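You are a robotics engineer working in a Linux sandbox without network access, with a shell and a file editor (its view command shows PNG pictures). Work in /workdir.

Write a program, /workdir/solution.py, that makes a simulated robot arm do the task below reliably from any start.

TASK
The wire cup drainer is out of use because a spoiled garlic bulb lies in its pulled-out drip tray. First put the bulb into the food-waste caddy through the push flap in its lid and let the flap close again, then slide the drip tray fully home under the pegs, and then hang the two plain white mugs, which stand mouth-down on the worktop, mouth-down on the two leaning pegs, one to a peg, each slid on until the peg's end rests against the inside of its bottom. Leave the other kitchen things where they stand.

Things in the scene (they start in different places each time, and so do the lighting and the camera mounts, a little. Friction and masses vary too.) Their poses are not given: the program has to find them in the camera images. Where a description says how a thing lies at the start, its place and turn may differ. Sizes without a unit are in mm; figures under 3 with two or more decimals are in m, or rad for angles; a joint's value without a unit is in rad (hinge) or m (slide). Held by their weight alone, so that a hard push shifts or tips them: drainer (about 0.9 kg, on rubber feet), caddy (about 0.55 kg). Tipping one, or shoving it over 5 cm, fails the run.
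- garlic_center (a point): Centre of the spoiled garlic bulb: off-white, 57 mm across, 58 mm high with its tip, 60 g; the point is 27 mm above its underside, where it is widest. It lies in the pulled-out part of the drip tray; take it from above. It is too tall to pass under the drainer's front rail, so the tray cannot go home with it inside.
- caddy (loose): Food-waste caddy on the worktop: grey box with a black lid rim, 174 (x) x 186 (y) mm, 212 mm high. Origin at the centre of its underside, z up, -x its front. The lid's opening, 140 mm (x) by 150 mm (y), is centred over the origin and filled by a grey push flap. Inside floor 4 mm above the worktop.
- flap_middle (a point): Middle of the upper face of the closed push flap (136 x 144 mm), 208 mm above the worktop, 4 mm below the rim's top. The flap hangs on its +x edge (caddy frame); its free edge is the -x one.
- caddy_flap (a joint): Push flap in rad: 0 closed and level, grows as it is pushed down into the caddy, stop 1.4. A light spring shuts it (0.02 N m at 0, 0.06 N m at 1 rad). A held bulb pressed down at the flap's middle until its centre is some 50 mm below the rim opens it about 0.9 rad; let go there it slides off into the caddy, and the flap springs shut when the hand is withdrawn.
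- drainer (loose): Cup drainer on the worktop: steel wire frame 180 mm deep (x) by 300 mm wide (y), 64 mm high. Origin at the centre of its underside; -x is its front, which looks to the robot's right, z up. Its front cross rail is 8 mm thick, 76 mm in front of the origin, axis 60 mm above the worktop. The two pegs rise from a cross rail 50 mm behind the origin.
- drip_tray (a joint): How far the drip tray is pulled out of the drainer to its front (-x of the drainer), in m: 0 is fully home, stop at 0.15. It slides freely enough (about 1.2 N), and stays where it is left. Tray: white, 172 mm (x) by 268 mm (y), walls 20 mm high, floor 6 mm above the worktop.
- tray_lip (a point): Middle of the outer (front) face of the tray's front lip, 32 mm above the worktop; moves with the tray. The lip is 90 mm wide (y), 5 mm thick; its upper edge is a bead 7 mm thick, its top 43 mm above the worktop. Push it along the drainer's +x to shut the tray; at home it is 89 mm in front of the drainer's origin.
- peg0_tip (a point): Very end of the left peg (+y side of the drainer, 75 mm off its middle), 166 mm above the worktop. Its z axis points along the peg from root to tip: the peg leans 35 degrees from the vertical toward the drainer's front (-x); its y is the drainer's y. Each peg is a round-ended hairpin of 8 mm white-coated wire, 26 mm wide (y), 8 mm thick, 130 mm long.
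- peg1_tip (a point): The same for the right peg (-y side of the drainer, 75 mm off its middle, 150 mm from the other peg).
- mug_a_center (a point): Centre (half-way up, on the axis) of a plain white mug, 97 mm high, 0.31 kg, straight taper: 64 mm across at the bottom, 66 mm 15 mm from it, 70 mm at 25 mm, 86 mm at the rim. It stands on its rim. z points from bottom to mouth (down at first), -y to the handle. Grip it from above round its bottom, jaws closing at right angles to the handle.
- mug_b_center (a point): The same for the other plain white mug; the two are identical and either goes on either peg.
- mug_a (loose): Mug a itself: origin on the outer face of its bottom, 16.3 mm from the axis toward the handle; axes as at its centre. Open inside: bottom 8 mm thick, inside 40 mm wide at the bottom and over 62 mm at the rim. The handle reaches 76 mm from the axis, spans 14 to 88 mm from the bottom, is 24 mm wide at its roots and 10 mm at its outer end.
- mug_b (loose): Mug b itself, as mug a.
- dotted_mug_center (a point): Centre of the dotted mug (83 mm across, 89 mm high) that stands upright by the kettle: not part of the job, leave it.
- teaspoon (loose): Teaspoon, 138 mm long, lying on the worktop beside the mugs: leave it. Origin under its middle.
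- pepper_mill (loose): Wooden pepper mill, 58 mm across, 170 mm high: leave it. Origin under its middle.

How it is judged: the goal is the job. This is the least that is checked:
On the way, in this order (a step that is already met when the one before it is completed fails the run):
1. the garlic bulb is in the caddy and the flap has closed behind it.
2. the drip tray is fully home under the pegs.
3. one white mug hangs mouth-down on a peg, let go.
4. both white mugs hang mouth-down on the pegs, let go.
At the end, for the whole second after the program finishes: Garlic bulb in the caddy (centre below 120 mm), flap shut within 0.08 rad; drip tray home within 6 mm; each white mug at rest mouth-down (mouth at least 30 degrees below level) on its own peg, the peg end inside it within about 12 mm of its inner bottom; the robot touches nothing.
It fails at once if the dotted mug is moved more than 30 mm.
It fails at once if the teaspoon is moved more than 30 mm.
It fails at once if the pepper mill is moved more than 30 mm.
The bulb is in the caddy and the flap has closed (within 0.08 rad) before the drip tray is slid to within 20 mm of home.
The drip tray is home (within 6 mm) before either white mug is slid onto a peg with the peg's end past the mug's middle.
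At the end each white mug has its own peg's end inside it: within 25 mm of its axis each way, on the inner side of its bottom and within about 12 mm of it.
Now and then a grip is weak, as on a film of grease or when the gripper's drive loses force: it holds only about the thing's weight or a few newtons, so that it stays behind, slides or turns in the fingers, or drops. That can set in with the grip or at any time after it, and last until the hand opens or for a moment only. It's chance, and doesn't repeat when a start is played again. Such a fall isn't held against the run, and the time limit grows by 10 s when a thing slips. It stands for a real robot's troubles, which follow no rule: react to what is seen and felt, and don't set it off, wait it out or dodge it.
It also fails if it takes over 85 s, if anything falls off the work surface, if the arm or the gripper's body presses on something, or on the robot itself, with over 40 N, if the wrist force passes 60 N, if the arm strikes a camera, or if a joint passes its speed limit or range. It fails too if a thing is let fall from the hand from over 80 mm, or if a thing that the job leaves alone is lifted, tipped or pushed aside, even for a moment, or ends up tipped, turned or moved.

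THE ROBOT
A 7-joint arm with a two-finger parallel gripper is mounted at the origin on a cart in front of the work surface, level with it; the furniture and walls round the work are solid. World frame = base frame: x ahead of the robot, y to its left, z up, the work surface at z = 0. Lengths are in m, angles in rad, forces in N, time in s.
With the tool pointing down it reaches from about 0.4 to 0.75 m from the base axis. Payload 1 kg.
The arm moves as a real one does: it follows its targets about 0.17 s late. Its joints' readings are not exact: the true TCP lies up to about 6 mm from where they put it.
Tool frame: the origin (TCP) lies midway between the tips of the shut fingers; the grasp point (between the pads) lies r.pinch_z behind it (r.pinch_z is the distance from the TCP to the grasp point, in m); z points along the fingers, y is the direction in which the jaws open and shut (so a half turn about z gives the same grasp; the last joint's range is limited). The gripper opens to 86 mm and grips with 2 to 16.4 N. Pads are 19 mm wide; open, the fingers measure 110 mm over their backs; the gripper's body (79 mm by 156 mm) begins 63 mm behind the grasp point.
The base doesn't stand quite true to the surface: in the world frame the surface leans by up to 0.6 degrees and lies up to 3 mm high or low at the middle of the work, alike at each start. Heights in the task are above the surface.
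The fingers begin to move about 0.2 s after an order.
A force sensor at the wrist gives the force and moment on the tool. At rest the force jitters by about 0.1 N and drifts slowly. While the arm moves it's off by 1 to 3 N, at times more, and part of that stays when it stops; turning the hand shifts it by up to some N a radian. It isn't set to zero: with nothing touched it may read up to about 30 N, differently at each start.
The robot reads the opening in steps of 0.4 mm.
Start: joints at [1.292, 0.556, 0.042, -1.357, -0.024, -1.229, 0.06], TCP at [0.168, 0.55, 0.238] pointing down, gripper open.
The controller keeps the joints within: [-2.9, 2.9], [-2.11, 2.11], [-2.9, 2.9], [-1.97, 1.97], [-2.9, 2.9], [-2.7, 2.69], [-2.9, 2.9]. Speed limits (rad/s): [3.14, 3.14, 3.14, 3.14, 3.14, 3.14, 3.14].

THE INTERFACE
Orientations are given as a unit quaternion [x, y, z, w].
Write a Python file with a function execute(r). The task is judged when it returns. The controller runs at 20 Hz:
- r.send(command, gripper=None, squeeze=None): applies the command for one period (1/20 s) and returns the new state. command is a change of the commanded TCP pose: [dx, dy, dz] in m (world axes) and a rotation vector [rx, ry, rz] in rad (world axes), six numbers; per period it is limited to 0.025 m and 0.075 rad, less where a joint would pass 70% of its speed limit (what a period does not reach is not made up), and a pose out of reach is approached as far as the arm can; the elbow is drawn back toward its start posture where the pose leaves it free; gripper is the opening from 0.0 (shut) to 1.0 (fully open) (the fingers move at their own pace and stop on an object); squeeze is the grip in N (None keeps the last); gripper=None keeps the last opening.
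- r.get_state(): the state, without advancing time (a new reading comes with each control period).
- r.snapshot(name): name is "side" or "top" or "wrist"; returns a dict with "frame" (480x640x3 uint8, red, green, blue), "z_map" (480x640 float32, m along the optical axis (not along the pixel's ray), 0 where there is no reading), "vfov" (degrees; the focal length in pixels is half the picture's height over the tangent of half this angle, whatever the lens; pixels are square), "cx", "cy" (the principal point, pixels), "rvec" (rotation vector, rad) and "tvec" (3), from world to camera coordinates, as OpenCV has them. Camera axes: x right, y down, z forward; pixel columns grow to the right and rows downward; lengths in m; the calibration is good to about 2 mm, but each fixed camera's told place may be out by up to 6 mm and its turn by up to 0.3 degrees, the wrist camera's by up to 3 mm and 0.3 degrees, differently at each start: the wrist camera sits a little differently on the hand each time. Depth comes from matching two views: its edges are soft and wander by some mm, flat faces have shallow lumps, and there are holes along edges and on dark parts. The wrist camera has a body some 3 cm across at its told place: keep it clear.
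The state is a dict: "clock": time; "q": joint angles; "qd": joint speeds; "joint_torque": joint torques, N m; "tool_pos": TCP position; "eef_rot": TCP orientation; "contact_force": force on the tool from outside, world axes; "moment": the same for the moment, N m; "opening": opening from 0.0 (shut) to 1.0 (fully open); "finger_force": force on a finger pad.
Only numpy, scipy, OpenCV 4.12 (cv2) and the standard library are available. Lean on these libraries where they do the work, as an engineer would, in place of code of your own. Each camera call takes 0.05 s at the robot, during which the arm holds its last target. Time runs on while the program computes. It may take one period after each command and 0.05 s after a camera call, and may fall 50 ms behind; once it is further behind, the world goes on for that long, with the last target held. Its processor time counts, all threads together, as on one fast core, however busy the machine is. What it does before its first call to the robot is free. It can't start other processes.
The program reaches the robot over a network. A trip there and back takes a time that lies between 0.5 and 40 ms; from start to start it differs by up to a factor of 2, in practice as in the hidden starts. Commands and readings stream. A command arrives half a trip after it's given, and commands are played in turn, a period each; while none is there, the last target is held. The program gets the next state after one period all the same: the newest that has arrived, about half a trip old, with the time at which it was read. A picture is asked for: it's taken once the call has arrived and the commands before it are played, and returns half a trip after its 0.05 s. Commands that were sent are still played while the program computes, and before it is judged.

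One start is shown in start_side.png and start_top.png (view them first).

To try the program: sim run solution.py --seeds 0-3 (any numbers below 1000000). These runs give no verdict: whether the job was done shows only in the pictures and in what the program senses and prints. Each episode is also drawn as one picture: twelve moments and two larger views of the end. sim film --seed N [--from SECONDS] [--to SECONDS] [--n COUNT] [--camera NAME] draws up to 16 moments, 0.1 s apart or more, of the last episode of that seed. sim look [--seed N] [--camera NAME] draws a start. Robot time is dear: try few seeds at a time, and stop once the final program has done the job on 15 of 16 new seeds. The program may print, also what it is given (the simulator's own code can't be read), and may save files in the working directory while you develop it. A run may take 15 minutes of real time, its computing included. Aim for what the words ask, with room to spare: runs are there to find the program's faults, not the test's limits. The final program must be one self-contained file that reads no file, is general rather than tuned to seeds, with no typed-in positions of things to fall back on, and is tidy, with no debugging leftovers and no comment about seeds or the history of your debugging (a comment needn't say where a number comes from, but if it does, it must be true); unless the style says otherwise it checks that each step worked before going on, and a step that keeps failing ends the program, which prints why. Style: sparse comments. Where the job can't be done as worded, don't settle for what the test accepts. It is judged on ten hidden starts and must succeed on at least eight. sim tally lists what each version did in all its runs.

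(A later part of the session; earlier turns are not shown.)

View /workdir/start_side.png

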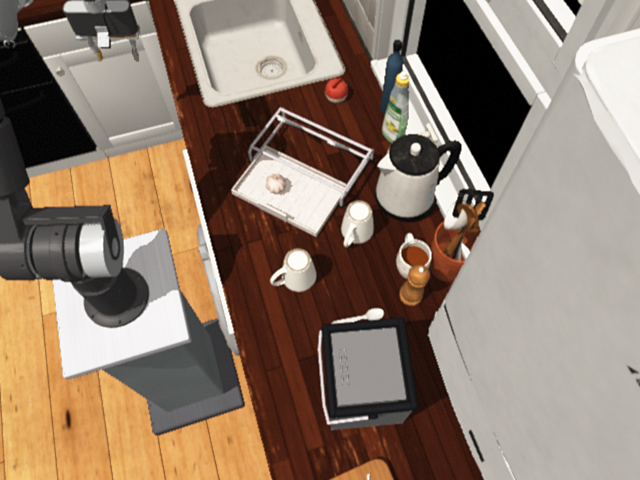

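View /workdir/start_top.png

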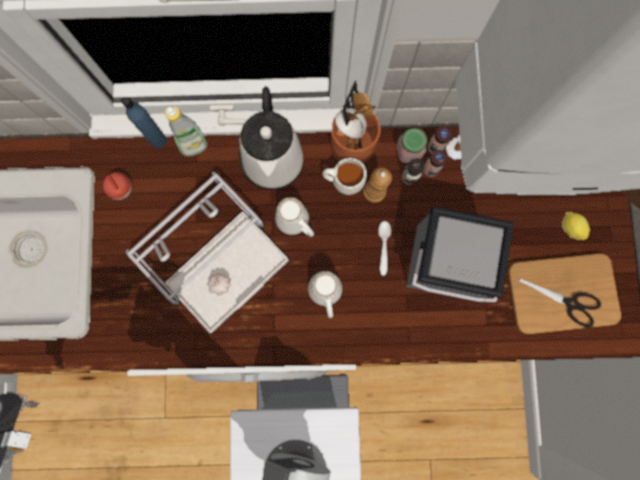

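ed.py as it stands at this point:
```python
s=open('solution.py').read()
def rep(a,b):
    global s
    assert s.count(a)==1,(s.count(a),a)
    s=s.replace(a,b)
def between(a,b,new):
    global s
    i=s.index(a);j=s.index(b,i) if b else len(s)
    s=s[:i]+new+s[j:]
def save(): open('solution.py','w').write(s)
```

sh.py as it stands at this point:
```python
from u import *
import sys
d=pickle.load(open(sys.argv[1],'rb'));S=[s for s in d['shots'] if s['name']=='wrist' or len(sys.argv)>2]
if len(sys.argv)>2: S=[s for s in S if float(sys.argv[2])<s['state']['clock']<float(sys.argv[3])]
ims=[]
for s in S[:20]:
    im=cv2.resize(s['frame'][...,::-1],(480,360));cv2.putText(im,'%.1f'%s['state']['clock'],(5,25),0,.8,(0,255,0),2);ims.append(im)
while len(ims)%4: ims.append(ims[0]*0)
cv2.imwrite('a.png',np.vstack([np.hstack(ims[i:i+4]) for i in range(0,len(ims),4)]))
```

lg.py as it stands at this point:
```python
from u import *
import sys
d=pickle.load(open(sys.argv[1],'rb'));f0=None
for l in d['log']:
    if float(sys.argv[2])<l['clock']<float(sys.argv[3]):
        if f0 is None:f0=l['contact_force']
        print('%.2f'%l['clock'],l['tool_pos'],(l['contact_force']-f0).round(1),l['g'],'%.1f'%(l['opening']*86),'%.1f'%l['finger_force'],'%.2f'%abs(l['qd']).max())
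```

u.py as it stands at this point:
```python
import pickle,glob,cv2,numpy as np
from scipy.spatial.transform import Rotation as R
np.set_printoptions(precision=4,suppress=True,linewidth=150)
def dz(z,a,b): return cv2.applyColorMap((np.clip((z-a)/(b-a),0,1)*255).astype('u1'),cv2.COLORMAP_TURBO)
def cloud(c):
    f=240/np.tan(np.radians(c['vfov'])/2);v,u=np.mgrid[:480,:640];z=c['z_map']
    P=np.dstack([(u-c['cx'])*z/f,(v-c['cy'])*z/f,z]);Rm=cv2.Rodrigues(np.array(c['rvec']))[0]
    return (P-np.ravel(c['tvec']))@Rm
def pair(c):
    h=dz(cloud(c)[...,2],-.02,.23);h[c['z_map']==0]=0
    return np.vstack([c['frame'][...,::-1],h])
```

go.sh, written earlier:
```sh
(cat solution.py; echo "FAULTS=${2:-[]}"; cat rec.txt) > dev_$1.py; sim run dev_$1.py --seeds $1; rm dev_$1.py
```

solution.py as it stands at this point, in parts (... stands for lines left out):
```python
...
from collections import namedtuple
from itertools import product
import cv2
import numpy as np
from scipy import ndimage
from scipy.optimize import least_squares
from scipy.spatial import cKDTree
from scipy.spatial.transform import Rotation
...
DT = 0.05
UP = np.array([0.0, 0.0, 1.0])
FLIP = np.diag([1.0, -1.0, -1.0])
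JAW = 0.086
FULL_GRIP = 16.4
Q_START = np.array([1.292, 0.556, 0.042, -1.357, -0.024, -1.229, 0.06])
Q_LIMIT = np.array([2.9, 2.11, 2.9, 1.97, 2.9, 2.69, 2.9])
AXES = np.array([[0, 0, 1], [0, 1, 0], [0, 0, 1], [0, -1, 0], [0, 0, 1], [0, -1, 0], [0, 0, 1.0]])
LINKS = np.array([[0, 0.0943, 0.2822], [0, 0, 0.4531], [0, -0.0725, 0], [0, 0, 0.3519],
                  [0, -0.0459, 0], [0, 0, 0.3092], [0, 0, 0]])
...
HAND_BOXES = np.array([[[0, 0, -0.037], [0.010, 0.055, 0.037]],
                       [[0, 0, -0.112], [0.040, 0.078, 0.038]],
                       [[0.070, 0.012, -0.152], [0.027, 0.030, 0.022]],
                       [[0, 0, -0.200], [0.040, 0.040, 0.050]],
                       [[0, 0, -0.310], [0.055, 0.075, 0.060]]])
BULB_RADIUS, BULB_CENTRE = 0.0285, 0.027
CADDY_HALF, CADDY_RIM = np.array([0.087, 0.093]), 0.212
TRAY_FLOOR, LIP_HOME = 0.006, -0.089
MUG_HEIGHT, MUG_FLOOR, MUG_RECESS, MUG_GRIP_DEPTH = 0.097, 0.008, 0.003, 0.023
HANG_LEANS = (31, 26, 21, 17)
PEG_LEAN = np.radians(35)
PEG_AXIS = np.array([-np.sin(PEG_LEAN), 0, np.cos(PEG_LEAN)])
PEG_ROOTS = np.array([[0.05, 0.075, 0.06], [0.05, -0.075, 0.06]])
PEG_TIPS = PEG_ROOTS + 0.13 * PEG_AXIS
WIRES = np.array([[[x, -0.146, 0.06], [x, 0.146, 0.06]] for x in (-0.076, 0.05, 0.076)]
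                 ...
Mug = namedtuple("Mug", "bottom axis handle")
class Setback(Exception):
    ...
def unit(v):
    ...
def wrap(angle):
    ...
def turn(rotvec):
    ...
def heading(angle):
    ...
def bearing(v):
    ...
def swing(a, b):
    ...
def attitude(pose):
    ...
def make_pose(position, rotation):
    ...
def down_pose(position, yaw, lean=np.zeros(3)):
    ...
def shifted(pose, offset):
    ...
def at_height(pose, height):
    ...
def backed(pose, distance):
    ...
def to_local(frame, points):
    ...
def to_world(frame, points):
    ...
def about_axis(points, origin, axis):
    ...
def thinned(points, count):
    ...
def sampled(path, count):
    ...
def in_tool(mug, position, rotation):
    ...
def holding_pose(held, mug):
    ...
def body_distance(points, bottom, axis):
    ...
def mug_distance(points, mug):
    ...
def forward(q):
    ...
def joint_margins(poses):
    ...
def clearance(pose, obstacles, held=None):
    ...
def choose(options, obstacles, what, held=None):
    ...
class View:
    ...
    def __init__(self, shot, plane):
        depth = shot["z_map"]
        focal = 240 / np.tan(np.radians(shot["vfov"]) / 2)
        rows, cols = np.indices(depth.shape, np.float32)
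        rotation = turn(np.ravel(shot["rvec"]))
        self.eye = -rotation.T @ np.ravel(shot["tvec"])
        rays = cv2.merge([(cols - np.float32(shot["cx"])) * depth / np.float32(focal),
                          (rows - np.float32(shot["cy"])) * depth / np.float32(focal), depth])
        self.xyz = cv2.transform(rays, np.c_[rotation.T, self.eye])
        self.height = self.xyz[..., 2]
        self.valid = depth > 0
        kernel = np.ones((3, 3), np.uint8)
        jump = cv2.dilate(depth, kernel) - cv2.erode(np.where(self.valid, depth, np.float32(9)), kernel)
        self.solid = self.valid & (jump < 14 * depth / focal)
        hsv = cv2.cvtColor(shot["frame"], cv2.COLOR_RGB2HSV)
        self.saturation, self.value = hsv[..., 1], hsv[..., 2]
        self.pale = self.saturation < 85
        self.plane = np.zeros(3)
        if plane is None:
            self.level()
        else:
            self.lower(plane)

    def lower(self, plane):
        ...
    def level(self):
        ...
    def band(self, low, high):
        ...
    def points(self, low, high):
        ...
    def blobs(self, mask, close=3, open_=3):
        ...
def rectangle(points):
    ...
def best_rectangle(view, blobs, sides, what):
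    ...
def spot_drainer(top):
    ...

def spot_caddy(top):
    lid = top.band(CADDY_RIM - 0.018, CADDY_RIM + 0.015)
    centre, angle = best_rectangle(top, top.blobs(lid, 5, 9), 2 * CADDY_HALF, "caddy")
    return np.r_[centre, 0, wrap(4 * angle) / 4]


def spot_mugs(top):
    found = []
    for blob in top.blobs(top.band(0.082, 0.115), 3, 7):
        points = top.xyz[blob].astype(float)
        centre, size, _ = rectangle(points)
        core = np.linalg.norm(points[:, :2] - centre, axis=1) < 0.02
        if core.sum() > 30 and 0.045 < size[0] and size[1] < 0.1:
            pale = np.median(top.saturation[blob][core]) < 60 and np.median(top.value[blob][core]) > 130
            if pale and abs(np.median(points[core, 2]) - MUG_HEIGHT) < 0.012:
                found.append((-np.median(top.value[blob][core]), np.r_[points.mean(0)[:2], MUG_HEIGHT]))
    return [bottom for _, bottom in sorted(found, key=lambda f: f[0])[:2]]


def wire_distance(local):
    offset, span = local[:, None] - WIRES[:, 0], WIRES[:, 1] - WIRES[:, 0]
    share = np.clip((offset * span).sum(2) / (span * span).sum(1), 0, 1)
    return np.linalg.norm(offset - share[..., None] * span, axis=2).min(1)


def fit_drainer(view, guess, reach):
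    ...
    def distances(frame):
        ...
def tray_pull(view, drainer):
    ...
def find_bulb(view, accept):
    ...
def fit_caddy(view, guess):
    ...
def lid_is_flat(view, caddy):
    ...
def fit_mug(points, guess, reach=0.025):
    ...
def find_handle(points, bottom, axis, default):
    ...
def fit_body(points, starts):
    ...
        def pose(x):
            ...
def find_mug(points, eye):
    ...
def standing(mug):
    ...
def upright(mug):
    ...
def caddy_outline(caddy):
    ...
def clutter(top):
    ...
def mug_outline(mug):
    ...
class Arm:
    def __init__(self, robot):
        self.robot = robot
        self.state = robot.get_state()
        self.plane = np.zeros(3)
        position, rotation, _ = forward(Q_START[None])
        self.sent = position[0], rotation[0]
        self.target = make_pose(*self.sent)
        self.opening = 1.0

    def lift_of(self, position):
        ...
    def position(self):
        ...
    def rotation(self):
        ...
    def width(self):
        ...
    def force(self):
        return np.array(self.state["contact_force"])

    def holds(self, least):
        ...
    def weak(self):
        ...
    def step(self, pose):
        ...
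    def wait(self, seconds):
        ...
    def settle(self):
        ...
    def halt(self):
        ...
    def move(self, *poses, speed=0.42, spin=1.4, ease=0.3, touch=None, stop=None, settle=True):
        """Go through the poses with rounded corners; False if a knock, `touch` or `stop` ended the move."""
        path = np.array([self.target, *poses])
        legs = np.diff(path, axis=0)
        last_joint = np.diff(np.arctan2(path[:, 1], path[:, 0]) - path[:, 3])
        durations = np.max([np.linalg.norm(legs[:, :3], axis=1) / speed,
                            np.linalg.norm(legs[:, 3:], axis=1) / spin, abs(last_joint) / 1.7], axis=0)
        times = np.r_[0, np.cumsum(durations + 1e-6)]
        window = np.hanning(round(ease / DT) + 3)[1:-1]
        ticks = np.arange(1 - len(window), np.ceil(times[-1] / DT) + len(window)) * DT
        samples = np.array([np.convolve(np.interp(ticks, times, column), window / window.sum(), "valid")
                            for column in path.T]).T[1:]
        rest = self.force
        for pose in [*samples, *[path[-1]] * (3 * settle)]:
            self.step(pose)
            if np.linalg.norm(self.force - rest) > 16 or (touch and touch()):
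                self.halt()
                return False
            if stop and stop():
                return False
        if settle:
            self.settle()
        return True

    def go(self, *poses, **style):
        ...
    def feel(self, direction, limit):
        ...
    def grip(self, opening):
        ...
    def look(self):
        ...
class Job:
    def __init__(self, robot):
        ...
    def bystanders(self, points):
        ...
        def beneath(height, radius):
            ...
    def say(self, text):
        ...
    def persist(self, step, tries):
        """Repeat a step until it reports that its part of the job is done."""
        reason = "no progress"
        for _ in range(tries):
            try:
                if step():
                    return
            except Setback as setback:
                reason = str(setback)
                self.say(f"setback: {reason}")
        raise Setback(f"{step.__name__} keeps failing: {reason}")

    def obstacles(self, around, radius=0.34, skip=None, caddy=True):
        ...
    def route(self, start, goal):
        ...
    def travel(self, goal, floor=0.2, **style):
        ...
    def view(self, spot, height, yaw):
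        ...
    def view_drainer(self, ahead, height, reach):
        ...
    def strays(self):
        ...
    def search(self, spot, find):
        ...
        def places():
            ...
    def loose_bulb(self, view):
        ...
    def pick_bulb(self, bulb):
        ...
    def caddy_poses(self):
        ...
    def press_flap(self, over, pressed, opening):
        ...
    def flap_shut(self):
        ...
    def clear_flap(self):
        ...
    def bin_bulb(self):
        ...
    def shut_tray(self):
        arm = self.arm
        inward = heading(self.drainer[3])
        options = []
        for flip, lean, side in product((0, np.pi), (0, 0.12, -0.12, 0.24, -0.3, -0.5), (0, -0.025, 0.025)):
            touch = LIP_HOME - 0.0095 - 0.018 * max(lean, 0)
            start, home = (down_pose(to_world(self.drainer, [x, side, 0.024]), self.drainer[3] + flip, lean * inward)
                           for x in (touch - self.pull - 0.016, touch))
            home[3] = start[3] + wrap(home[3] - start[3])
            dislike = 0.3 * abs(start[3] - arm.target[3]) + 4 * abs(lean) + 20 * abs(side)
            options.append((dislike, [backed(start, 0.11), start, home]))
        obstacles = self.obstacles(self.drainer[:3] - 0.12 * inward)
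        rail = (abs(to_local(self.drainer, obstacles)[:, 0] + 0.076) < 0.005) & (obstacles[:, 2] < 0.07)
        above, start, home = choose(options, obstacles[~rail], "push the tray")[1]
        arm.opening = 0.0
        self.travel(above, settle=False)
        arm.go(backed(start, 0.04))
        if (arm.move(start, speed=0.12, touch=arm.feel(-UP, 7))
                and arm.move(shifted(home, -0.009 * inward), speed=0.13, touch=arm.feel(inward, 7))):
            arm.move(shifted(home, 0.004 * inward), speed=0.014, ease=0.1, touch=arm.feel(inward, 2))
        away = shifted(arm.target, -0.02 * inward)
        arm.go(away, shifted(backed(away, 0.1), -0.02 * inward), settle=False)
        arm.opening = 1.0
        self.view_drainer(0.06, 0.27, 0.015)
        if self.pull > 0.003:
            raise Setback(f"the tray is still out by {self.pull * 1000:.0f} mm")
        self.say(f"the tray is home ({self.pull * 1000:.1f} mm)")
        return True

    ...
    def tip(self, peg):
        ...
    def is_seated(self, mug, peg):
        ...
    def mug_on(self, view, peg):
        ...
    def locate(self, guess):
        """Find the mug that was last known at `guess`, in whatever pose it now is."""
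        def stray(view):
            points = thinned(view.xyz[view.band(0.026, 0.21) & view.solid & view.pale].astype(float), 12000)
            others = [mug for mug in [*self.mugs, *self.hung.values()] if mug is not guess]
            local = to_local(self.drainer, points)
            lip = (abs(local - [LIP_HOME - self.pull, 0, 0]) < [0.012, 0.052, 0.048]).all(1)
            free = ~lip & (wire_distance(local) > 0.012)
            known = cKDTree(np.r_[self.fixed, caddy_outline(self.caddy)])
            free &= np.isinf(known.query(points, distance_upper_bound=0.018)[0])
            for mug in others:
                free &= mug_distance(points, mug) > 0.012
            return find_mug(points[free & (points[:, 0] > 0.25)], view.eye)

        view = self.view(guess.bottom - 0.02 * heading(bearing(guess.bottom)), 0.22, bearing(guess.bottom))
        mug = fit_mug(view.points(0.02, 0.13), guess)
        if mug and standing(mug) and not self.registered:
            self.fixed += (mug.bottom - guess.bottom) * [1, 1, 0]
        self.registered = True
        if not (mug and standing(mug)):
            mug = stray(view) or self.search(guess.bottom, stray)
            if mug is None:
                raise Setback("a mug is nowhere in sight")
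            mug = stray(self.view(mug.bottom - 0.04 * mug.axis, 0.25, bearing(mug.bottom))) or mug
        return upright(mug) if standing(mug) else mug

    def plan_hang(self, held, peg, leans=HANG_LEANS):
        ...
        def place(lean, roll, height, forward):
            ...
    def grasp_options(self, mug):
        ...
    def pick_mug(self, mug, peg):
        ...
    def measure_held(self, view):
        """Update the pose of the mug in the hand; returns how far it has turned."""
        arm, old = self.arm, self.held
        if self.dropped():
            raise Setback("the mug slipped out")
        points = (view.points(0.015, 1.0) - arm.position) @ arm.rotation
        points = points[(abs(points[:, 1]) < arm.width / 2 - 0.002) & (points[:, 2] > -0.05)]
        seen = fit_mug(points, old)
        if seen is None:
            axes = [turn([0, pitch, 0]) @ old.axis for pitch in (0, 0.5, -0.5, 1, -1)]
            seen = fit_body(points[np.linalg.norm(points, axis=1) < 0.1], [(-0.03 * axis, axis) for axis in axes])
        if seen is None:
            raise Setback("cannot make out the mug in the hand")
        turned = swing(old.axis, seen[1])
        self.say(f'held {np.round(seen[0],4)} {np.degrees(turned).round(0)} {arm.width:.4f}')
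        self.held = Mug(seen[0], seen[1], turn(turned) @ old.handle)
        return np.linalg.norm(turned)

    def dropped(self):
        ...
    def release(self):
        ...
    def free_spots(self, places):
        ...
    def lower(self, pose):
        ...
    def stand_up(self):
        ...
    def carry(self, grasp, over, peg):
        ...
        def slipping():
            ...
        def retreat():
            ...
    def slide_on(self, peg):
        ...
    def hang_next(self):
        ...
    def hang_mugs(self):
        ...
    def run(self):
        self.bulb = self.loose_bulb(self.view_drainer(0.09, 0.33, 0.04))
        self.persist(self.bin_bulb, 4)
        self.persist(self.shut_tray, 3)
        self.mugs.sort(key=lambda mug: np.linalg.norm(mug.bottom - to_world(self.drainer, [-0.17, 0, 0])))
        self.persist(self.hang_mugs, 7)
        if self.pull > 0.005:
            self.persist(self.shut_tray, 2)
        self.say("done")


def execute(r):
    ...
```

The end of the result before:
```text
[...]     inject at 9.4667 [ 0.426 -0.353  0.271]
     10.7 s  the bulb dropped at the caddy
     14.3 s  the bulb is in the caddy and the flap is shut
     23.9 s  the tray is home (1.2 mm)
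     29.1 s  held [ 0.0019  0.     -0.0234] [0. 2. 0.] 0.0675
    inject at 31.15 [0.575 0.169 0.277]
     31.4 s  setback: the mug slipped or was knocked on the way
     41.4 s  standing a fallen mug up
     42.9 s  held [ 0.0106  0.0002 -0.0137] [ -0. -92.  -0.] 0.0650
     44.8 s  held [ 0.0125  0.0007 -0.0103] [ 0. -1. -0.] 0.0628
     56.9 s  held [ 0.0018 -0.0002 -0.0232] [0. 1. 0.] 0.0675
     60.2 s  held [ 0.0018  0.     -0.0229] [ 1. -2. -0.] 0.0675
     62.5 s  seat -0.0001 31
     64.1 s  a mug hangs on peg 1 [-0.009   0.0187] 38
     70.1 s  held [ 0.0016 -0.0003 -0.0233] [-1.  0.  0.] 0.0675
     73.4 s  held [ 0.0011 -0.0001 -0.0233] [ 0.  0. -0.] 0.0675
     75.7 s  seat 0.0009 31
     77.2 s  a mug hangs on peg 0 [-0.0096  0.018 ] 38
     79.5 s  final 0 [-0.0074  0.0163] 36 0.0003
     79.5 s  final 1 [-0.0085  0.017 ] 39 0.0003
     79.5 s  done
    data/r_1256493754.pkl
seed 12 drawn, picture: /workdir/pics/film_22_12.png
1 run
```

```bash
cd /workdir; python3 - <<'E'
from ed import *
rep('''                self.say(f"setback: {reason}")
''','''                self.say(f"setback: {reason}")
                self.arm.wait(0.25)
''')
rep('''        if seen is None:
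            raise Setback("cannot make out the mug in the hand")
''','''        if seen is None:
            arm.wait(0.3)
            if self.dropped():
                raise Setback("the mug slipped out")
            return 0.0
''')
save()
E
python3 sh.py data/r_1256493754.pkl 31 60; sh go.sh 10 "[dict(mug=('open',3.5))]" > o1 & sh go.sh 11 "[dict(mug=('open',2.3))]" >o2 & sh go.sh 13 "[dict(bulb=('open',1.6),mug=('weak',4.2))]" > o3; wait; cat o1 o2 o3
```

View /workdir/a.png

```text
seed 10: ran (69.51 s, 0.72 s of it while the program computed)
  peaks (forces smoothed over 0.04 s; joint_speed as a share of its limit): {'wrist_N': 9.63, 'joint_speed': 0.46}
  printed:
    faults {'mug': ('open', 3.5)}
     15.3 s  the bulb is in the caddy and the flap is shut
     26.6 s  the tray is home (0.3 mm)
     32.1 s  setback: the hand ran into something
     38.9 s  setback: the mug slipped as it was lifted
     44.9 s  held [ 0.0011 -0.0009 -0.0228] [0. 3. 0.] 0.0682
     48.1 s  held [ 0.0026  0.0001 -0.0228] [-1. -2.  0.] 0.0682
     50.5 s  seat -0.0003 31
     51.9 s  a mug hangs on peg 1 [-0.0084  0.0167] 38
     57.7 s  held [-0.003  -0.0017 -0.0176] [-0.  1.  0.] 0.0668
     61.1 s  held [-0.0004 -0.001  -0.0178] [ 2.  1. -0.] 0.0668
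     63.8 s  seat -0.0011 31
     65.2 s  a mug hangs on peg 0 [-0.0079  0.016 ] 38
     68.0 s  final 0 [-0.008   0.0173] 38 -0.0001
     68.0 s  final 1 [-0.0082  0.0155] 38 -0.0001
     68.0 s  done
    data/r_1571339074.pkl
seed 10 drawn, picture: /workdir/pics/film_25_10.png
1 run
seed 11: ran (85.7 s, 1.18 s of it while the program computed)
  peaks (forces smoothed over 0.04 s; joint_speed as a share of its limit): {'wrist_N': 6.82, 'joint_speed': 0.67}
  printed:
    faults {'mug': ('open', 2.3)}
     14.2 s  the bulb is in the caddy and the flap is shut
     24.1 s  the tray is home (1.2 mm)
     29.3 s  held [ 0.001   0.     -0.0228] [1. 1. 0.] 0.0682
    inject at 30.7167 [0.568 0.024 0.203]
     31.3 s  setback: the mug slipped or was knocked on the way
     41.6 s  standing a fallen mug up
     43.1 s  held [-0.011   0.0015 -0.0072] [-0. -3. -1.] 0.0661
     46.4 s  held [-0.0129  0.0012 -0.0057] [0. 3. 0.] 0.0661
     59.1 s  held [ 0.0037  0.0001 -0.0222] [-1. -2. -0.] 0.0682
     64.2 s  held [ 0.0033  0.001  -0.0224] [1. 1. 0.] 0.0682
     67.0 s  seat 0.0003 31
     68.5 s  a mug hangs on peg 1 [-0.0083  0.0169] 33
     75.2 s  held [-0.      0.0012 -0.0241] [1. 1. 0.] 0.0682
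     78.1 s  held [-0.0002  0.0007 -0.0238] [-0.  0.  0.] 0.0682
     80.5 s  seat -0.0020 31
     82.0 s  a mug hangs on peg 0 [-0.0067  0.0183] 38
     84.2 s  final 0 [-0.0071  0.0158] 38 0.0006
     84.2 s  final 1 [-0.0073  0.0159] 34 0.0006
     84.2 s  done
    data/r_1596112427.pkl
seed 11 drawn, picture: /workdir/pics/film_24_11.png
1 run
seed 13: ran (53.68 s, 0.85 s of it while the program computed)
  peaks (forces smoothed over 0.04 s; joint_speed as a share of its limit): {'wrist_N': 9.18, 'joint_speed': 0.49}
  printed:
    faults {'bulb': ('open', 1.6), 'mug': ('weak', 4.2)}
    inject at 8.15 [ 0.466 -0.29   0.267]
      9.2 s  the bulb dropped at the caddy
     12.6 s  the bulb is in the caddy and the flap is shut
     21.7 s  the tray is home (1.8 mm)
     27.1 s  held [-0.004   0.0014 -0.0221] [ 1.  1. -0.] 0.0671
    inject at 30.35 [0.586 0.137 0.267]
     30.6 s  held [-0.0051  0.0007 -0.0052] [ 5. -1. -1.] 0.0632
     31.8 s  setback: the mug slipped out
     36.3 s  a mug hangs on peg 1 [-0.0113  0.0191] 41
     42.5 s  held [ 0.0013  0.0003 -0.0232] [-0.  2.  0.] 0.0675
     45.9 s  held [ 0.0012 -0.0001 -0.023 ] [-1.  1.  0.] 0.0675
     48.2 s  seat 0.0006 21
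     49.7 s  a mug hangs on peg 0 [-0.0096  0.0178] 40
     52.2 s  final 0 [-0.0084  0.0163] 37 0.0013
     52.2 s  final 1 [-0.0096  0.0183] 41 0.0013
     52.2 s  done
    data/r_1479919638.pkl
seed 13 drawn, picture: /workdir/pics/film_23_13.png
1 run
```

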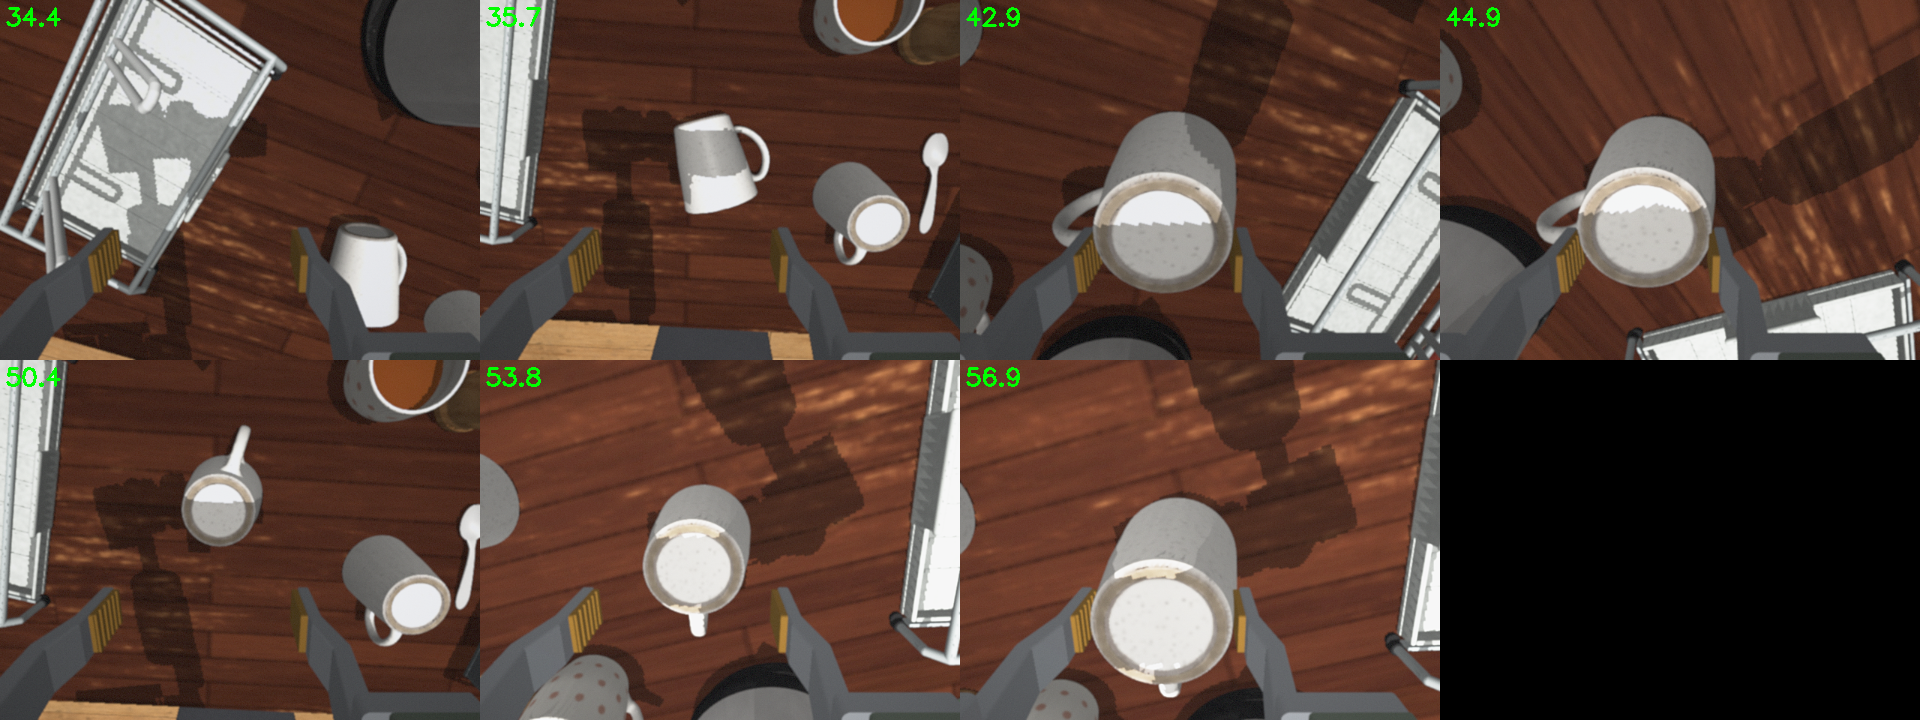

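```bash
cd /workdir; python3 lg.py data/r_1571339074.pkl 30.3 32.3; echo; python3 lg.py data/r_1571339074.pkl 35.8 38.2;  python3 sh.py data/r_1571339074.pkl 26 46
```

View /workdir/a.png

```text
30.32 [ 0.6004 -0.1176  0.0929] [0. 0. 0.] 1.0 85.9 0.0 0.19
30.38 [ 0.6003 -0.1177  0.0882] [-0.3 -0.2 -0.3] 1.0 85.9 0.0 0.17
30.43 [ 0.6    -0.1178  0.0841] [-1.3  0.2 -0. ] 1.0 85.9 0.0 0.14
30.48 [ 0.5999 -0.1179  0.0808] [-1.   0.4  0.3] 1.0 85.9 0.0 0.11
30.52 [ 0.5999 -0.1179  0.0786] [-0.6  0.6 -0.4] 1.0 85.9 0.0 0.07
30.57 [ 0.6001 -0.118   0.0773] [-0.5  0.1  0.2] 1.0 85.9 0.0 0.05
30.62 [ 0.6003 -0.118   0.0767] [-0.5  0.4  0.1] 1.0 85.9 0.0 0.03
30.68 [ 0.6005 -0.1181  0.0765] [-0.8  0.3  0.5] 1.0 85.9 0.0 0.02
30.73 [ 0.6006 -0.1181  0.0764] [-1.   0.2  0.6] 1.0 85.9 0.0 0.01
30.77 [ 0.6006 -0.1181  0.0762] [-0.8  0.2  0.6] 0.0 85.9 0.0 0.02
30.82 [ 0.6006 -0.1181  0.076 ] [-1.   0.2  0.5] 0.0 85.9 0.0 0.02
30.88 [ 0.6005 -0.118   0.0759] [-0.8  0.2  0.6] 0.0 85.9 0.0 0.02
30.93 [ 0.6005 -0.118   0.0758] [-0.9  0.3  0.6] 0.0 85.9 0.0 0.01
30.98 [ 0.6004 -0.118   0.0757] [-1.   0.3  0.7] 0.0 83.7 0.0 0.02
31.02 [ 0.6004 -0.118   0.0755] [-0.8  0.3  0.7] 0.0 77.2 0.0 0.02
31.07 [ 0.5999 -0.1184  0.0755] [-2.5 -0.9  1.6] 0.0 68.9 2.8 0.15
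31.12 [ 0.6001 -0.1183  0.0754] [-0.9  0.8  1. ] 0.0 68.6 16.3 0.02
31.18 [ 0.6001 -0.1183  0.0754] [-0.9  0.2  1.2] 0.0 68.6 16.3 0.02
31.23 [ 0.6001 -0.1183  0.0754] [-1.2  0.2  1.9] 0.0 68.6 16.4 0.01
31.27 [ 0.6001 -0.1183  0.0754] [-1.4  0.2  2.2] 0.0 68.6 16.4 0.01
31.32 [ 0.6001 -0.1183  0.0754] [-1.4  0.1  2.6] 0.0 68.6 16.4 0.01
31.38 [ 0.6001 -0.1183  0.0754] [-1.4  0.3  2.8] 0.0 68.6 16.4 0.02
31.43 [ 0.6001 -0.1183  0.0753] [-1.6  0.2  3. ] 0.0 68.6 16.4 0.01
31.48 [ 0.6    -0.1181  0.0755] [ 0.  -0.3 -0. ] 0.0 68.6 16.2 0.03
31.52 [ 0.5979 -0.1171  0.0761] [-0.9 -0.6 -3.1] 0.0 68.6 16.0 0.20
31.57 [ 0.5955 -0.116   0.0785] [-1.9 -0.2 -3.9] 0.0 68.6 16.0 0.17
31.62 [ 0.5963 -0.1167  0.0843] [-0.5 -0.3  2.4] 0.0 65.7 16.4 0.19
31.68 [ 0.5981 -0.1178  0.0913] [-0.9  1.1  2.3] 0.0 63.5 16.3 0.15
31.73 [ 0.6008 -0.1195  0.0982] [-0.5  0.7 14.6] 0.0 54.9 17.3 0.17
31.77 [ 0.6027 -0.1195  0.102 ] [-0.1  0.1  2.9] 0.0 36.8 0.0 0.10
31.82 [ 0.6    -0.118   0.1006] [-1.5  0.6 -0.1] 0.0 18.4 0.0 0.12
31.88 [ 0.6005 -0.117   0.1008] [0.3 0.6 0.6] 0.0 6.5 0.0 0.05
31.93 [ 0.6    -0.1168  0.1018] [-0.3  0.6  0.6] 0.0 2.2 0.0 0.13
31.98 [ 0.5982 -0.1171  0.1027] [-0.7  0.2 -0.2] 0.0 0.7 0.0 0.11
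32.02 [ 0.5977 -0.1176  0.1055] [-0.   0.3 -1.7] 0.0 0.4 0.0 0.18
32.08 [ 0.5981 -0.1179  0.1109] [-1.2 -0.2 -0.7] 0.0 0.4 0.0 0.23
32.12 [ 0.6    -0.1183  0.1174] [-1.2  0.5  0.9] 0.0 0.4 0.0 0.14
32.17 [ 0.6021 -0.1188  0.1208] [-0.4 -0.3  2.7] 0.0 0.4 0.0 0.02
32.23 [ 0.6023 -0.1185  0.1183] [-0.8  0.1  0.2] 0.0 0.4 0.0 0.19
32.27 [ 0.6012 -0.1183  0.1151] [-1.  -0.  -0.8] 0.0 0.4 0.0 0.12

35.82 [ 0.5939 -0.1152  0.1369] [0. 0. 0.] 1.0 85.9 0.0 0.01
35.87 [ 0.5939 -0.1151  0.1366] [-0.   0.1 -0.1] 1.0 85.9 0.0 0.01
35.92 [ 0.5938 -0.115   0.1363] [-0.1 -0.   0. ] 1.0 85.9 0.0 0.01
35.97 [ 0.5939 -0.1151  0.1359] [-0.4  0.1  0.3] 1.0 85.9 0.0 0.03
36.02 [ 0.594  -0.1152  0.1349] [-0.3  0.1  0.4] 1.0 85.9 0.0 0.07
36.07 [ 0.5941 -0.1151  0.1331] [0.  0.1 0.3] 1.0 85.9 0.0 0.10
36.12 [ 0.5942 -0.1151  0.1303] [ 0.1 -0.2  0.7] 1.0 85.9 0.0 0.13
36.17 [ 0.5942 -0.115   0.1265] [-0.4  0.   1.1] 1.0 85.9 0.0 0.16
36.22 [ 0.594 -0.115  0.122] [-0.3  0.6  0.4] 1.0 85.9 0.0 0.18
36.27 [ 0.5939 -0.1149  0.1172] [-1.3  0.3 -0.1] 1.0 85.9 0.0 0.19
36.32 [ 0.5939 -0.1151  0.1124] [-0.1  0.1  0.9] 1.0 85.9 0.0 0.20
36.37 [ 0.5939 -0.1151  0.1075] [ 0.2  0.6 -0. ] 1.0 85.9 0.0 0.20
36.42 [ 0.594  -0.1152  0.1026] [ 0.7 -0.2 -0.3] 1.0 85.9 0.0 0.20
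36.47 [ 0.594  -0.1152  0.0977] [ 0.  -0.1 -0.6] 1.0 85.9 0.0 0.20
36.52 [ 0.594  -0.1153  0.0929] [-0.4  0.6  0. ] 1.0 85.9 0.0 0.19
36.57 [ 0.5939 -0.1153  0.0882] [-0.1  0.6 -0.2] 1.0 85.9 0.0 0.17
36.62 [ 0.5938 -0.1152  0.0841] [ 0.5 -0.1 -0.3] 1.0 85.9 0.0 0.14
36.67 [ 0.5936 -0.1152  0.0808] [ 0.2 -0.1 -0.1] 1.0 85.9 0.0 0.11
36.72 [ 0.5936 -0.1153  0.0786] [-0.3 -0.2 -0.4] 1.0 85.9 0.0 0.08
36.77 [ 0.5938 -0.1152  0.0773] [ 0.1 -0.3 -0.1] 1.0 85.9 0.0 0.05
36.82 [ 0.5942 -0.1148  0.0767] [-0.1 -0.2 -0.1] 1.0 85.9 0.0 0.03
36.87 [ 0.5945 -0.1144  0.0764] [-0.1  0.1  0.1] 1.0 85.9 0.0 0.02
36.92 [ 0.5946 -0.1142  0.0763] [-0.5 -0.   0.1] 1.0 85.9 0.0 0.01
36.97 [ 0.5947 -0.1144  0.0762] [-0.1  0.1  0.3] 0.0 85.9 0.0 0.04
37.02 [ 0.5945 -0.1149  0.0761] [-0.1 -0.2 -0. ] 0.0 85.9 0.0 0.01
37.07 [ 0.5944 -0.1153  0.076 ] [-0.4 -0.2 -0.1] 0.0 85.9 0.0 0.01
37.12 [ 0.5944 -0.1154  0.0759] [-0.3 -0.2  0. ] 0.0 85.9 0.0 0.01
37.17 [ 0.5944 -0.1153  0.0759] [-0.4  0.1  0.1] 0.0 83.7 0.0 0.01
37.22 [ 0.5943 -0.1153  0.0758] [-0.3  0.2  0.1] 0.0 77.2 0.0 0.01
37.27 [ 0.594  -0.1157  0.0758] [-2.1 -1.2  1. ] 0.0 68.9 1.8 0.16
37.32 [ 0.5941 -0.1156  0.0757] [-0.8  0.4  0.2] 0.0 68.2 16.3 0.02
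37.37 [ 0.5941 -0.1156  0.0757] [-0.6  0.2  0.1] 0.0 68.2 16.2 0.01
37.42 [ 0.5941 -0.1156  0.0757] [-0.6  0.   0.1] 0.0 68.2 16.3 0.01
37.47 [ 0.5941 -0.1156  0.0757] [-0.6 -0.1  0.4] 0.0 68.2 16.3 0.01
37.52 [ 0.5941 -0.1157  0.0757] [-0.7  0.   0.6] 0.0 68.2 16.3 0.02
37.57 [ 0.5941 -0.1156  0.0757] [-0.8 -0.1  0.7] 0.0 68.2 16.3 0.01
37.62 [ 0.5941 -0.1156  0.0757] [-0.7 -0.2  0.7] 0.0 68.2 16.3 0.00
37.67 [ 0.5941 -0.1156  0.0757] [-0.5 -0.4  0.5] 0.0 68.2 16.3 0.01
37.72 [ 0.5939 -0.1154  0.0758] [ 0.9 -0.3 -0.3] 0.0 68.2 16.2 0.07
37.77 [ 0.592  -0.1146  0.0761] [ 0.7  0.7 -1.2] 0.0 68.2 16.2 0.19
37.82 [ 0.5893 -0.1139  0.0783] [-1.7 -0.2 -1.5] 0.0 67.5 16.2 0.19
37.87 [ 0.5891 -0.1139  0.0829] [-1.2 -0.1 -1.3] 0.0 66.4 16.2 0.19
37.92 [ 0.5904 -0.1145  0.0887] [-0.6  0.4 -1. ] 0.0 64.6 16.2 0.15
37.97 [ 0.5921 -0.1153  0.0946] [-2.3  0.8  6.2] 0.0 59.6 16.7 0.27
38.02 [ 0.5959 -0.1164  0.1008] [ 1.5 -0.3  0.3] 0.0 46.2 0.0 0.27
38.07 [ 0.5961 -0.1161  0.1016] [ 0.6 -0.2  0.1] 0.0 28.2 0.0 0.08
38.12 [ 0.5934 -0.1149  0.1001] [-2.5  0.4  6.7] 0.0 11.2 4.6 0.17
38.17 [ 0.5953 -0.1148  0.1012] [ 1.1 -1.1  0.6] 0.0 4.0 0.0 0.11
```

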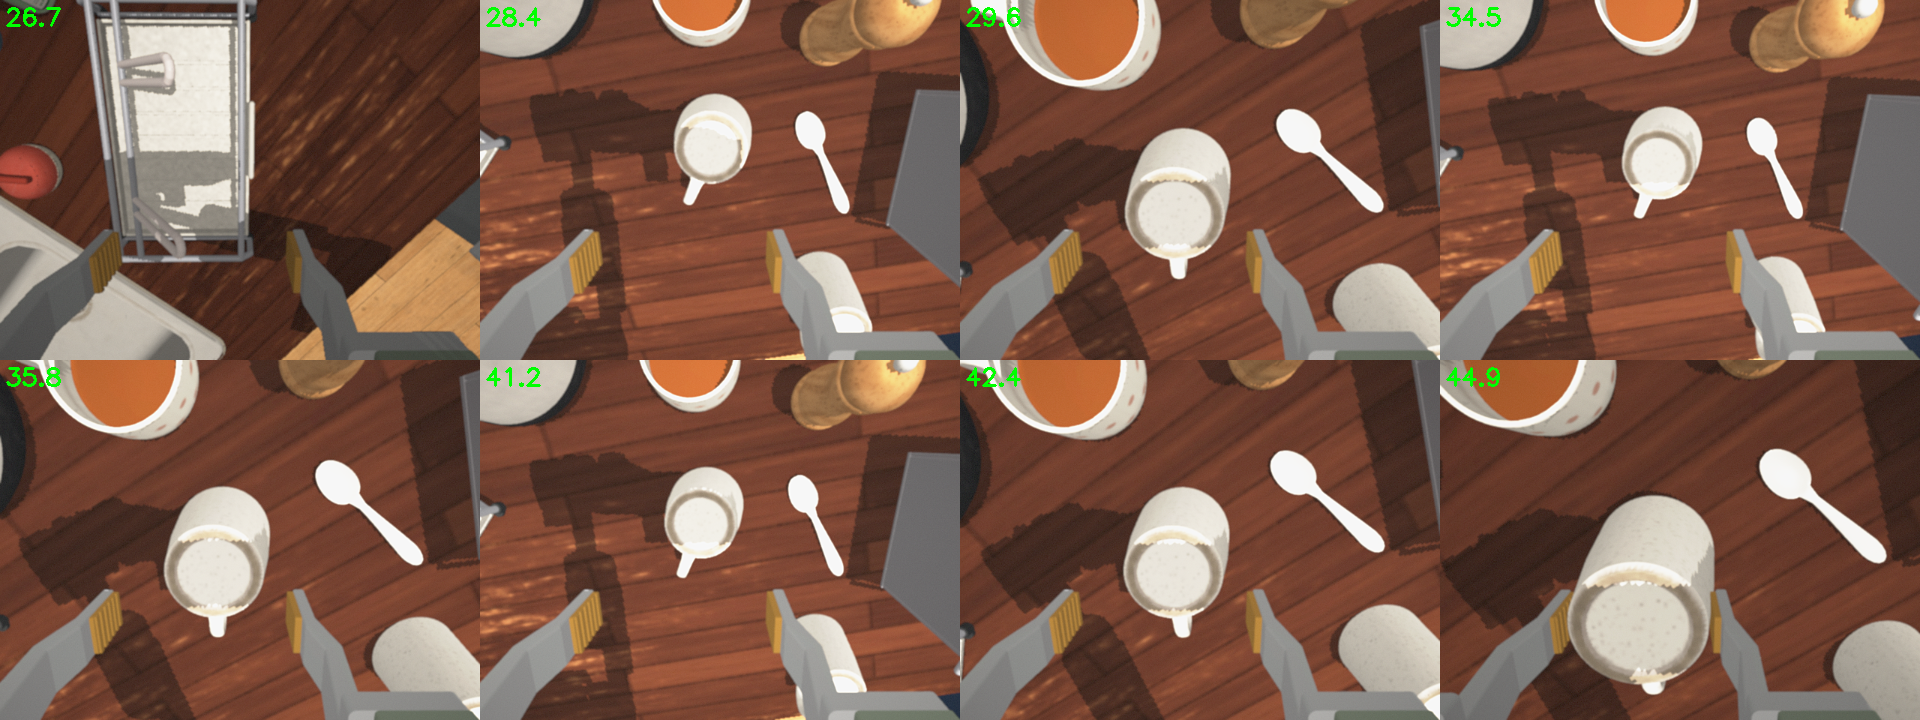

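```bash
cd /workdir; python3 - <<'E'
from ed import *
import ed,re
rep('''            if np.linalg.norm(self.force - rest) > 16 or (touch and touch()):''','''            knocked = np.linalg.norm(self.force - rest) > 16 and np.linalg.norm(self.force) > np.linalg.norm(rest)
            if knocked or (touch and touch()):''')
rep('''        return np.array(self.state["contact_force"])''','''        return self.state["contact_force"] - self.force_zero''')
rep('''        self.plane = np.zeros(3)
        position,''','''        self.force_zero = np.array(self.state["contact_force"])
        self.plane = np.zeros(3)
        position,''')
ed.s=re.sub(r"\n *self.say\(f.(held|seat|final) .*","",ed.s)
ed.s=re.sub(r'self.say\(f"a mug hangs on peg \{peg\} .*','self.say(f"a mug hangs on peg {peg}")',ed.s)
rep('''        self.say("done")''','''        for peg, mug in sorted(self.hung.items()):
            along, off = about_axis(self.tip(peg), mug.bottom, mug.axis)
            self.say(f"peg {peg} ends {-1000 * (along + MUG_FLOOR):.0f} mm from its mug's inner bottom, "
                     f"{1000 * off:.0f} mm off the axis")
        self.say(f"done, with the tray out by {1000 * self.pull:.0f} mm")''')
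rep('''self.say(f"the tray is home ({self.pull * 1000:.1f} mm)")''','self.say("the tray is home")')
rep('''        return upright(mug) if standing(mug) else mug
''','''        # The top camera shows handles too poorly to have kept them out of the fixed things.
        self.fixed = self.fixed[np.linalg.norm(self.fixed - mug.bottom - 0.05 * (mug.handle - mug.axis), axis=1) > 0.045]
        return upright(mug) if standing(mug) else mug
''')
save()
E
cat > t3.py <<'E'
from u import *
import solution as S
for f in sorted(glob.glob('data/[pr]_*')):
    d=pickle.load(open(f,'rb'));top=S.View(d['top'] if 'top' in d else d['shots'][0],None);o=[]
    for blob in top.blobs(top.band(0.082, 0.115), 3, 7):
        p=top.xyz[blob].astype(float);c,size,_=S.rectangle(p);core=np.linalg.norm(p[:,:2]-c,axis=1)<.02
        if core.sum()>20 and size[0]>.035 and size[1]<.13 and np.median(top.saturation[blob][core])<90: o.append('(%.2f %.2f) %d %d n%d s%d v%d h%d'%(*c,*size*1000,core.sum(),np.median(top.saturation[blob][core]),np.median(top.value[blob][core]),1000*np.median(p[core,2])))
    print(' | '.join(o))
E
python3 t3.py
```

```text
(0.82 -0.40) 37 40 n159 s84 v79 h99 | (0.81 -0.33) 35 44 n151 s79 v129 h82 | (0.63 -0.12) 53 64 n201 s11 v246 h94 | (0.41 -0.23) 54 57 n217 s9 v252 h94
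(0.74 -0.31) 39 40 n193 s56 v55 h99 | (0.63 -0.07) 58 62 n206 s17 v241 h92 | (0.50 -0.10) 60 63 n217 s17 v243 h93
(0.63 -0.06) 56 64 n209 s15 v242 h94 | (0.47 -0.05) 57 57 n214 s15 v245 h94
(0.82 -0.39) 38 54 n171 s82 v76 h102 | (0.61 -0.17) 52 56 n197 s15 v234 h95 | (0.44 -0.14) 54 65 n213 s13 v234 h94
(0.95 0.11) 42 97 n130 s10 v219 h113 | (0.74 -0.32) 35 36 n169 s55 v61 h99 | (0.58 -0.13) 57 57 n200 s8 v232 h89 | (0.45 -0.08) 58 58 n207 s9 v232 h96
(0.61 -0.13) 51 67 n212 s4 v228 h91 | (0.45 -0.12) 58 66 n218 s4 v228 h93
(0.61 -0.14) 49 51 n216 s15 v237 h95 | (0.46 -0.07) 58 61 n216 s14 v239 h92
(0.94 -0.03) 70 126 n188 s15 v216 h110 | (0.95 0.38) 44 80 n167 s14 v219 h108 | (0.59 -0.11) 55 55 n203 s16 v236 h92 | (0.38 -0.21) 46 54 n209 s9 v239 h93
(0.81 -0.32) 35 48 n174 s83 v141 h85 | (0.58 -0.03) 59 62 n205 s1 v227 h94 | (0.49 -0.15) 59 62 n209 s1 v227 h93
(0.60 -0.24) 58 59 n212 s7 v233 h95 | (0.40 -0.20) 58 61 n225 s1 v233 h93
(0.94 -0.03) 70 126 n188 s15 v216 h110 | (0.95 0.38) 44 80 n167 s14 v219 h108 | (0.59 -0.11) 55 55 n203 s16 v236 h92 | (0.38 -0.21) 46 54 n209 s9 v239 h93
(0.61 -0.14) 49 51 n216 s15 v237 h95 | (0.46 -0.07) 58 61 n216 s14 v239 h92
(0.63 -0.06) 56 64 n209 s15 v242 h94 | (0.47 -0.05) 57 57 n214 s15 v245 h94
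(0.60 -0.24) 56 62 n213 s1 v214 h94 | (0.38 -0.23) 58 58 n221 s1 v215 h91
(0.94 -0.02) 59 100 n139 s2 v217 h112 | (0.82 -0.39) 37 45 n170 s87 v86 h101 | (0.59 -0.04) 53 55 n212 s1 v227 h95 | (0.45 -0.20) 58 61 n219 s1 v227 h94
(0.81 -0.33) 36 48 n169 s83 v146 h83 | (0.58 -0.05) 54 63 n204 s12 v234 h92 | (0.41 -0.15) 53 56 n215 s12 v234 h93
(0.74 -0.31) 39 40 n193 s56 v55 h99 | (0.63 -0.07) 58 62 n206 s17 v241 h92 | (0.50 -0.10) 60 63 n217 s17 v243 h93
(0.95 0.11) 42 97 n130 s10 v219 h113 | (0.74 -0.32) 35 36 n169 s55 v61 h99 | (0.58 -0.13) 57 57 n200 s8 v232 h89 | (0.45 -0.08) 58 58 n207 s9 v232 h96
(0.82 -0.40) 37 40 n159 s84 v79 h99 | (0.81 -0.33) 35 44 n151 s79 v129 h82 | (0.63 -0.12) 53 64 n201 s11 v246 h94 | (0.41 -0.23) 54 57 n217 s9 v252 h94
(0.82 -0.39) 38 54 n171 s82 v76 h102 | (0.61 -0.17) 52 56 n197 s15 v234 h95 | (0.44 -0.14) 54 65 n213 s13 v234 h94
(0.61 -0.13) 51 67 n212 s4 v228 h91 | (0.45 -0.12) 58 66 n218 s4 v228 h93
```

```bash
cd /workdir; python3 - <<'E'
from ed import *
between("def spot_mugs","def wire_distance",'''def spot_mugs(top):
    """The bottoms of the two most mug-like pale discs at a mug's height."""
    reachable = np.hypot(top.xyz[..., 0], top.xyz[..., 1]) < 0.8
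    mask = top.band(0.072, 0.118) & top.pale & (top.value > 90) & reachable & (top.xyz[..., 0] > 0.25)
    found = []
    for blob in top.blobs(mask, 5, 15):
        points = top.xyz[blob].astype(float)
        centre, size, _ = rectangle(points)
        misfit = abs(size - 0.066).sum() + 2 * abs(np.percentile(points[:, 2], 85) - MUG_HEIGHT)
        if misfit < 0.075:
            found.append((misfit, np.r_[centre, MUG_HEIGHT]))
    return [bottom for _, bottom in sorted(found, key=lambda f: f[0])[:2]]


''')
rep('''        self.fixed = self.fixed[np.linalg.norm(self.fixed - mug.bottom - 0.05 * (mug.handle - mug.axis), axis=1) > 0.045]
''','''        ear = mug.bottom + 0.05 * (mug.handle - mug.axis)
        self.fixed = self.fixed[np.linalg.norm(self.fixed - ear, axis=1) > 0.045]
''')
save()
E
cat > t3.py <<'E'
from u import *
src=open('solution.py').read().replace("        if misfit < 0.075:","        print(centre,(size*1000).round(),round(misfit,3),end=' | ')\n        if misfit < 0.075:")
S={};exec(src,S)
for f in sorted(glob.glob('data/[pr]_*')):
    d=pickle.load(open(f,'rb'));top=S['View'](d['top'] if 'top' in d else d['shots'][0],None);S['spot_mugs'](top);print()
E
python3 t3.py | sort -u; awk 'length>120' solution.py; sim run solution.py --seeds 100-103
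```

```text
[ 0.5788 -0.0461] [60. 66.] 0.008 | [ 0.415  -0.1499] [57. 61.] 0.015 | 
[ 0.5812 -0.033 ] [63. 70.] 0.009 | [ 0.4873 -0.1536] [61. 67.] 0.008 | 
[ 0.5848 -0.1329] [59. 63.] 0.018 | [ 0.4459 -0.0809] [63. 64.] 0.01 | 
[ 0.5912 -0.0387] [59. 59.] 0.014 | [ 0.4459 -0.2033] [63. 65.] 0.005 | 
[ 0.5959 -0.1117] [60. 64.] 0.012 | [ 0.3784 -0.2092] [52. 58.] 0.023 | 
[ 0.5984 -0.2435] [64. 67.] 0.004 | [ 0.3975 -0.2039] [63. 67.] 0.006 | 
[ 0.5997 -0.241 ] [63. 68.] 0.007 | [ 0.3783 -0.2278] [62. 63.] 0.012 | 
[ 0.6097 -0.1393] [56. 58.] 0.019 | [ 0.4627 -0.0734] [60. 66.] 0.008 | 
[ 0.6111 -0.1668] [58. 58.] 0.016 | [ 0.4425 -0.1366] [61. 65.] 0.007 | 
[ 0.6136 -0.1293] [56. 71.] 0.02 | [ 0.4568 -0.1183] [64. 68.] 0.008 | 
[ 0.6289 -0.1258] [57. 69.] 0.012 | [ 0.412  -0.2266] [62. 63.] 0.008 | 
[ 0.6313 -0.0633] [64. 65.] 0.004 | [ 0.4744 -0.052 ] [62. 62.] 0.009 | 
[ 0.6367 -0.0732] [65. 67.] 0.006 | [ 0.498  -0.0956] [66. 66.] 0.003 | 
seed 100: ran (60.6 s, 0.12 s of it while the program computed)
  peaks (forces smoothed over 0.04 s; joint_speed as a share of its limit): {'wrist_N': 9.82, 'joint_speed': 0.46}
  printed:
     13.1 s  the bulb is in the caddy and the flap is shut
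     22.4 s  the tray is home
     35.6 s  a mug hangs on peg 1
     44.3 s  setback: the mug slipped as it was lifted
     56.6 s  a mug hangs on peg 0
     59.2 s  peg 0 ends -0 mm from its mug's inner bottom, 16 mm off the axis
     59.2 s  peg 1 ends 1 mm from its mug's inner bottom, 17 mm off the axis
     59.2 s  done, with the tray out by 1 mm
seed 101: ran (52.43 s, 0.13 s of it while the program computed)
  peaks (forces smoothed over 0.04 s; joint_speed as a share of its limit): {'wrist_N': 6.57, 'joint_speed': 0.54}
  printed:
     13.7 s  the bulb is in the caddy and the flap is shut
     22.9 s  the tray is home
     35.2 s  a mug hangs on peg 1
     48.7 s  a mug hangs on peg 0
     51.0 s  peg 0 ends -1 mm from its mug's inner bottom, 16 mm off the axis
     51.0 s  peg 1 ends -1 mm from its mug's inner bottom, 15 mm off the axis
     51.0 s  done, with the tray out by 0 mm
seed 102: ran (51.82 s, 0.12 s of it while the program computed)
  peaks (forces smoothed over 0.04 s; joint_speed as a share of its limit): {'wrist_N': 4.81, 'joint_speed': 0.53}
  printed:
     13.4 s  the bulb is in the caddy and the flap is shut
     22.6 s  the tray is home
     34.5 s  a mug hangs on peg 1
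     48.2 s  a mug hangs on peg 0
     50.4 s  peg 0 ends -1 mm from its mug's inner bottom, 17 mm off the axis
     50.4 s  peg 1 ends -1 mm from its mug's inner bottom, 16 mm off the axis
     50.4 s  done, with the tray out by 1 mm
seed 103: ran (58.19 s, 0.18 s of it while the program computed)
  peaks (forces smoothed over 0.04 s; joint_speed as a share of its limit): {'wrist_N': 12.19, 'joint_speed': 0.54}
  printed:
     11.9 s  the bulb is in the caddy and the flap is shut
     21.2 s  the tray is home
     27.8 s  setback: the mug slipped as it was lifted
     41.7 s  a mug hangs on peg 1
     54.7 s  a mug hangs on peg 0
     56.8 s  peg 0 ends -1 mm from its mug's inner bottom, 17 mm off the axis
     56.8 s  peg 1 ends -1 mm from its mug's inner bottom, 17 mm off the axis
     56.8 s  done, with the tray out by -0 mm
seed 100 drawn, picture: /workdir/pics/film_29_100.png
seed 101 drawn, picture: /workdir/pics/film_29_101.png
seed 102 drawn, picture: /workdir/pics/film_29_102.png
seed 103 drawn, picture: /workdir/pics/film_29_103.png
4 run
```

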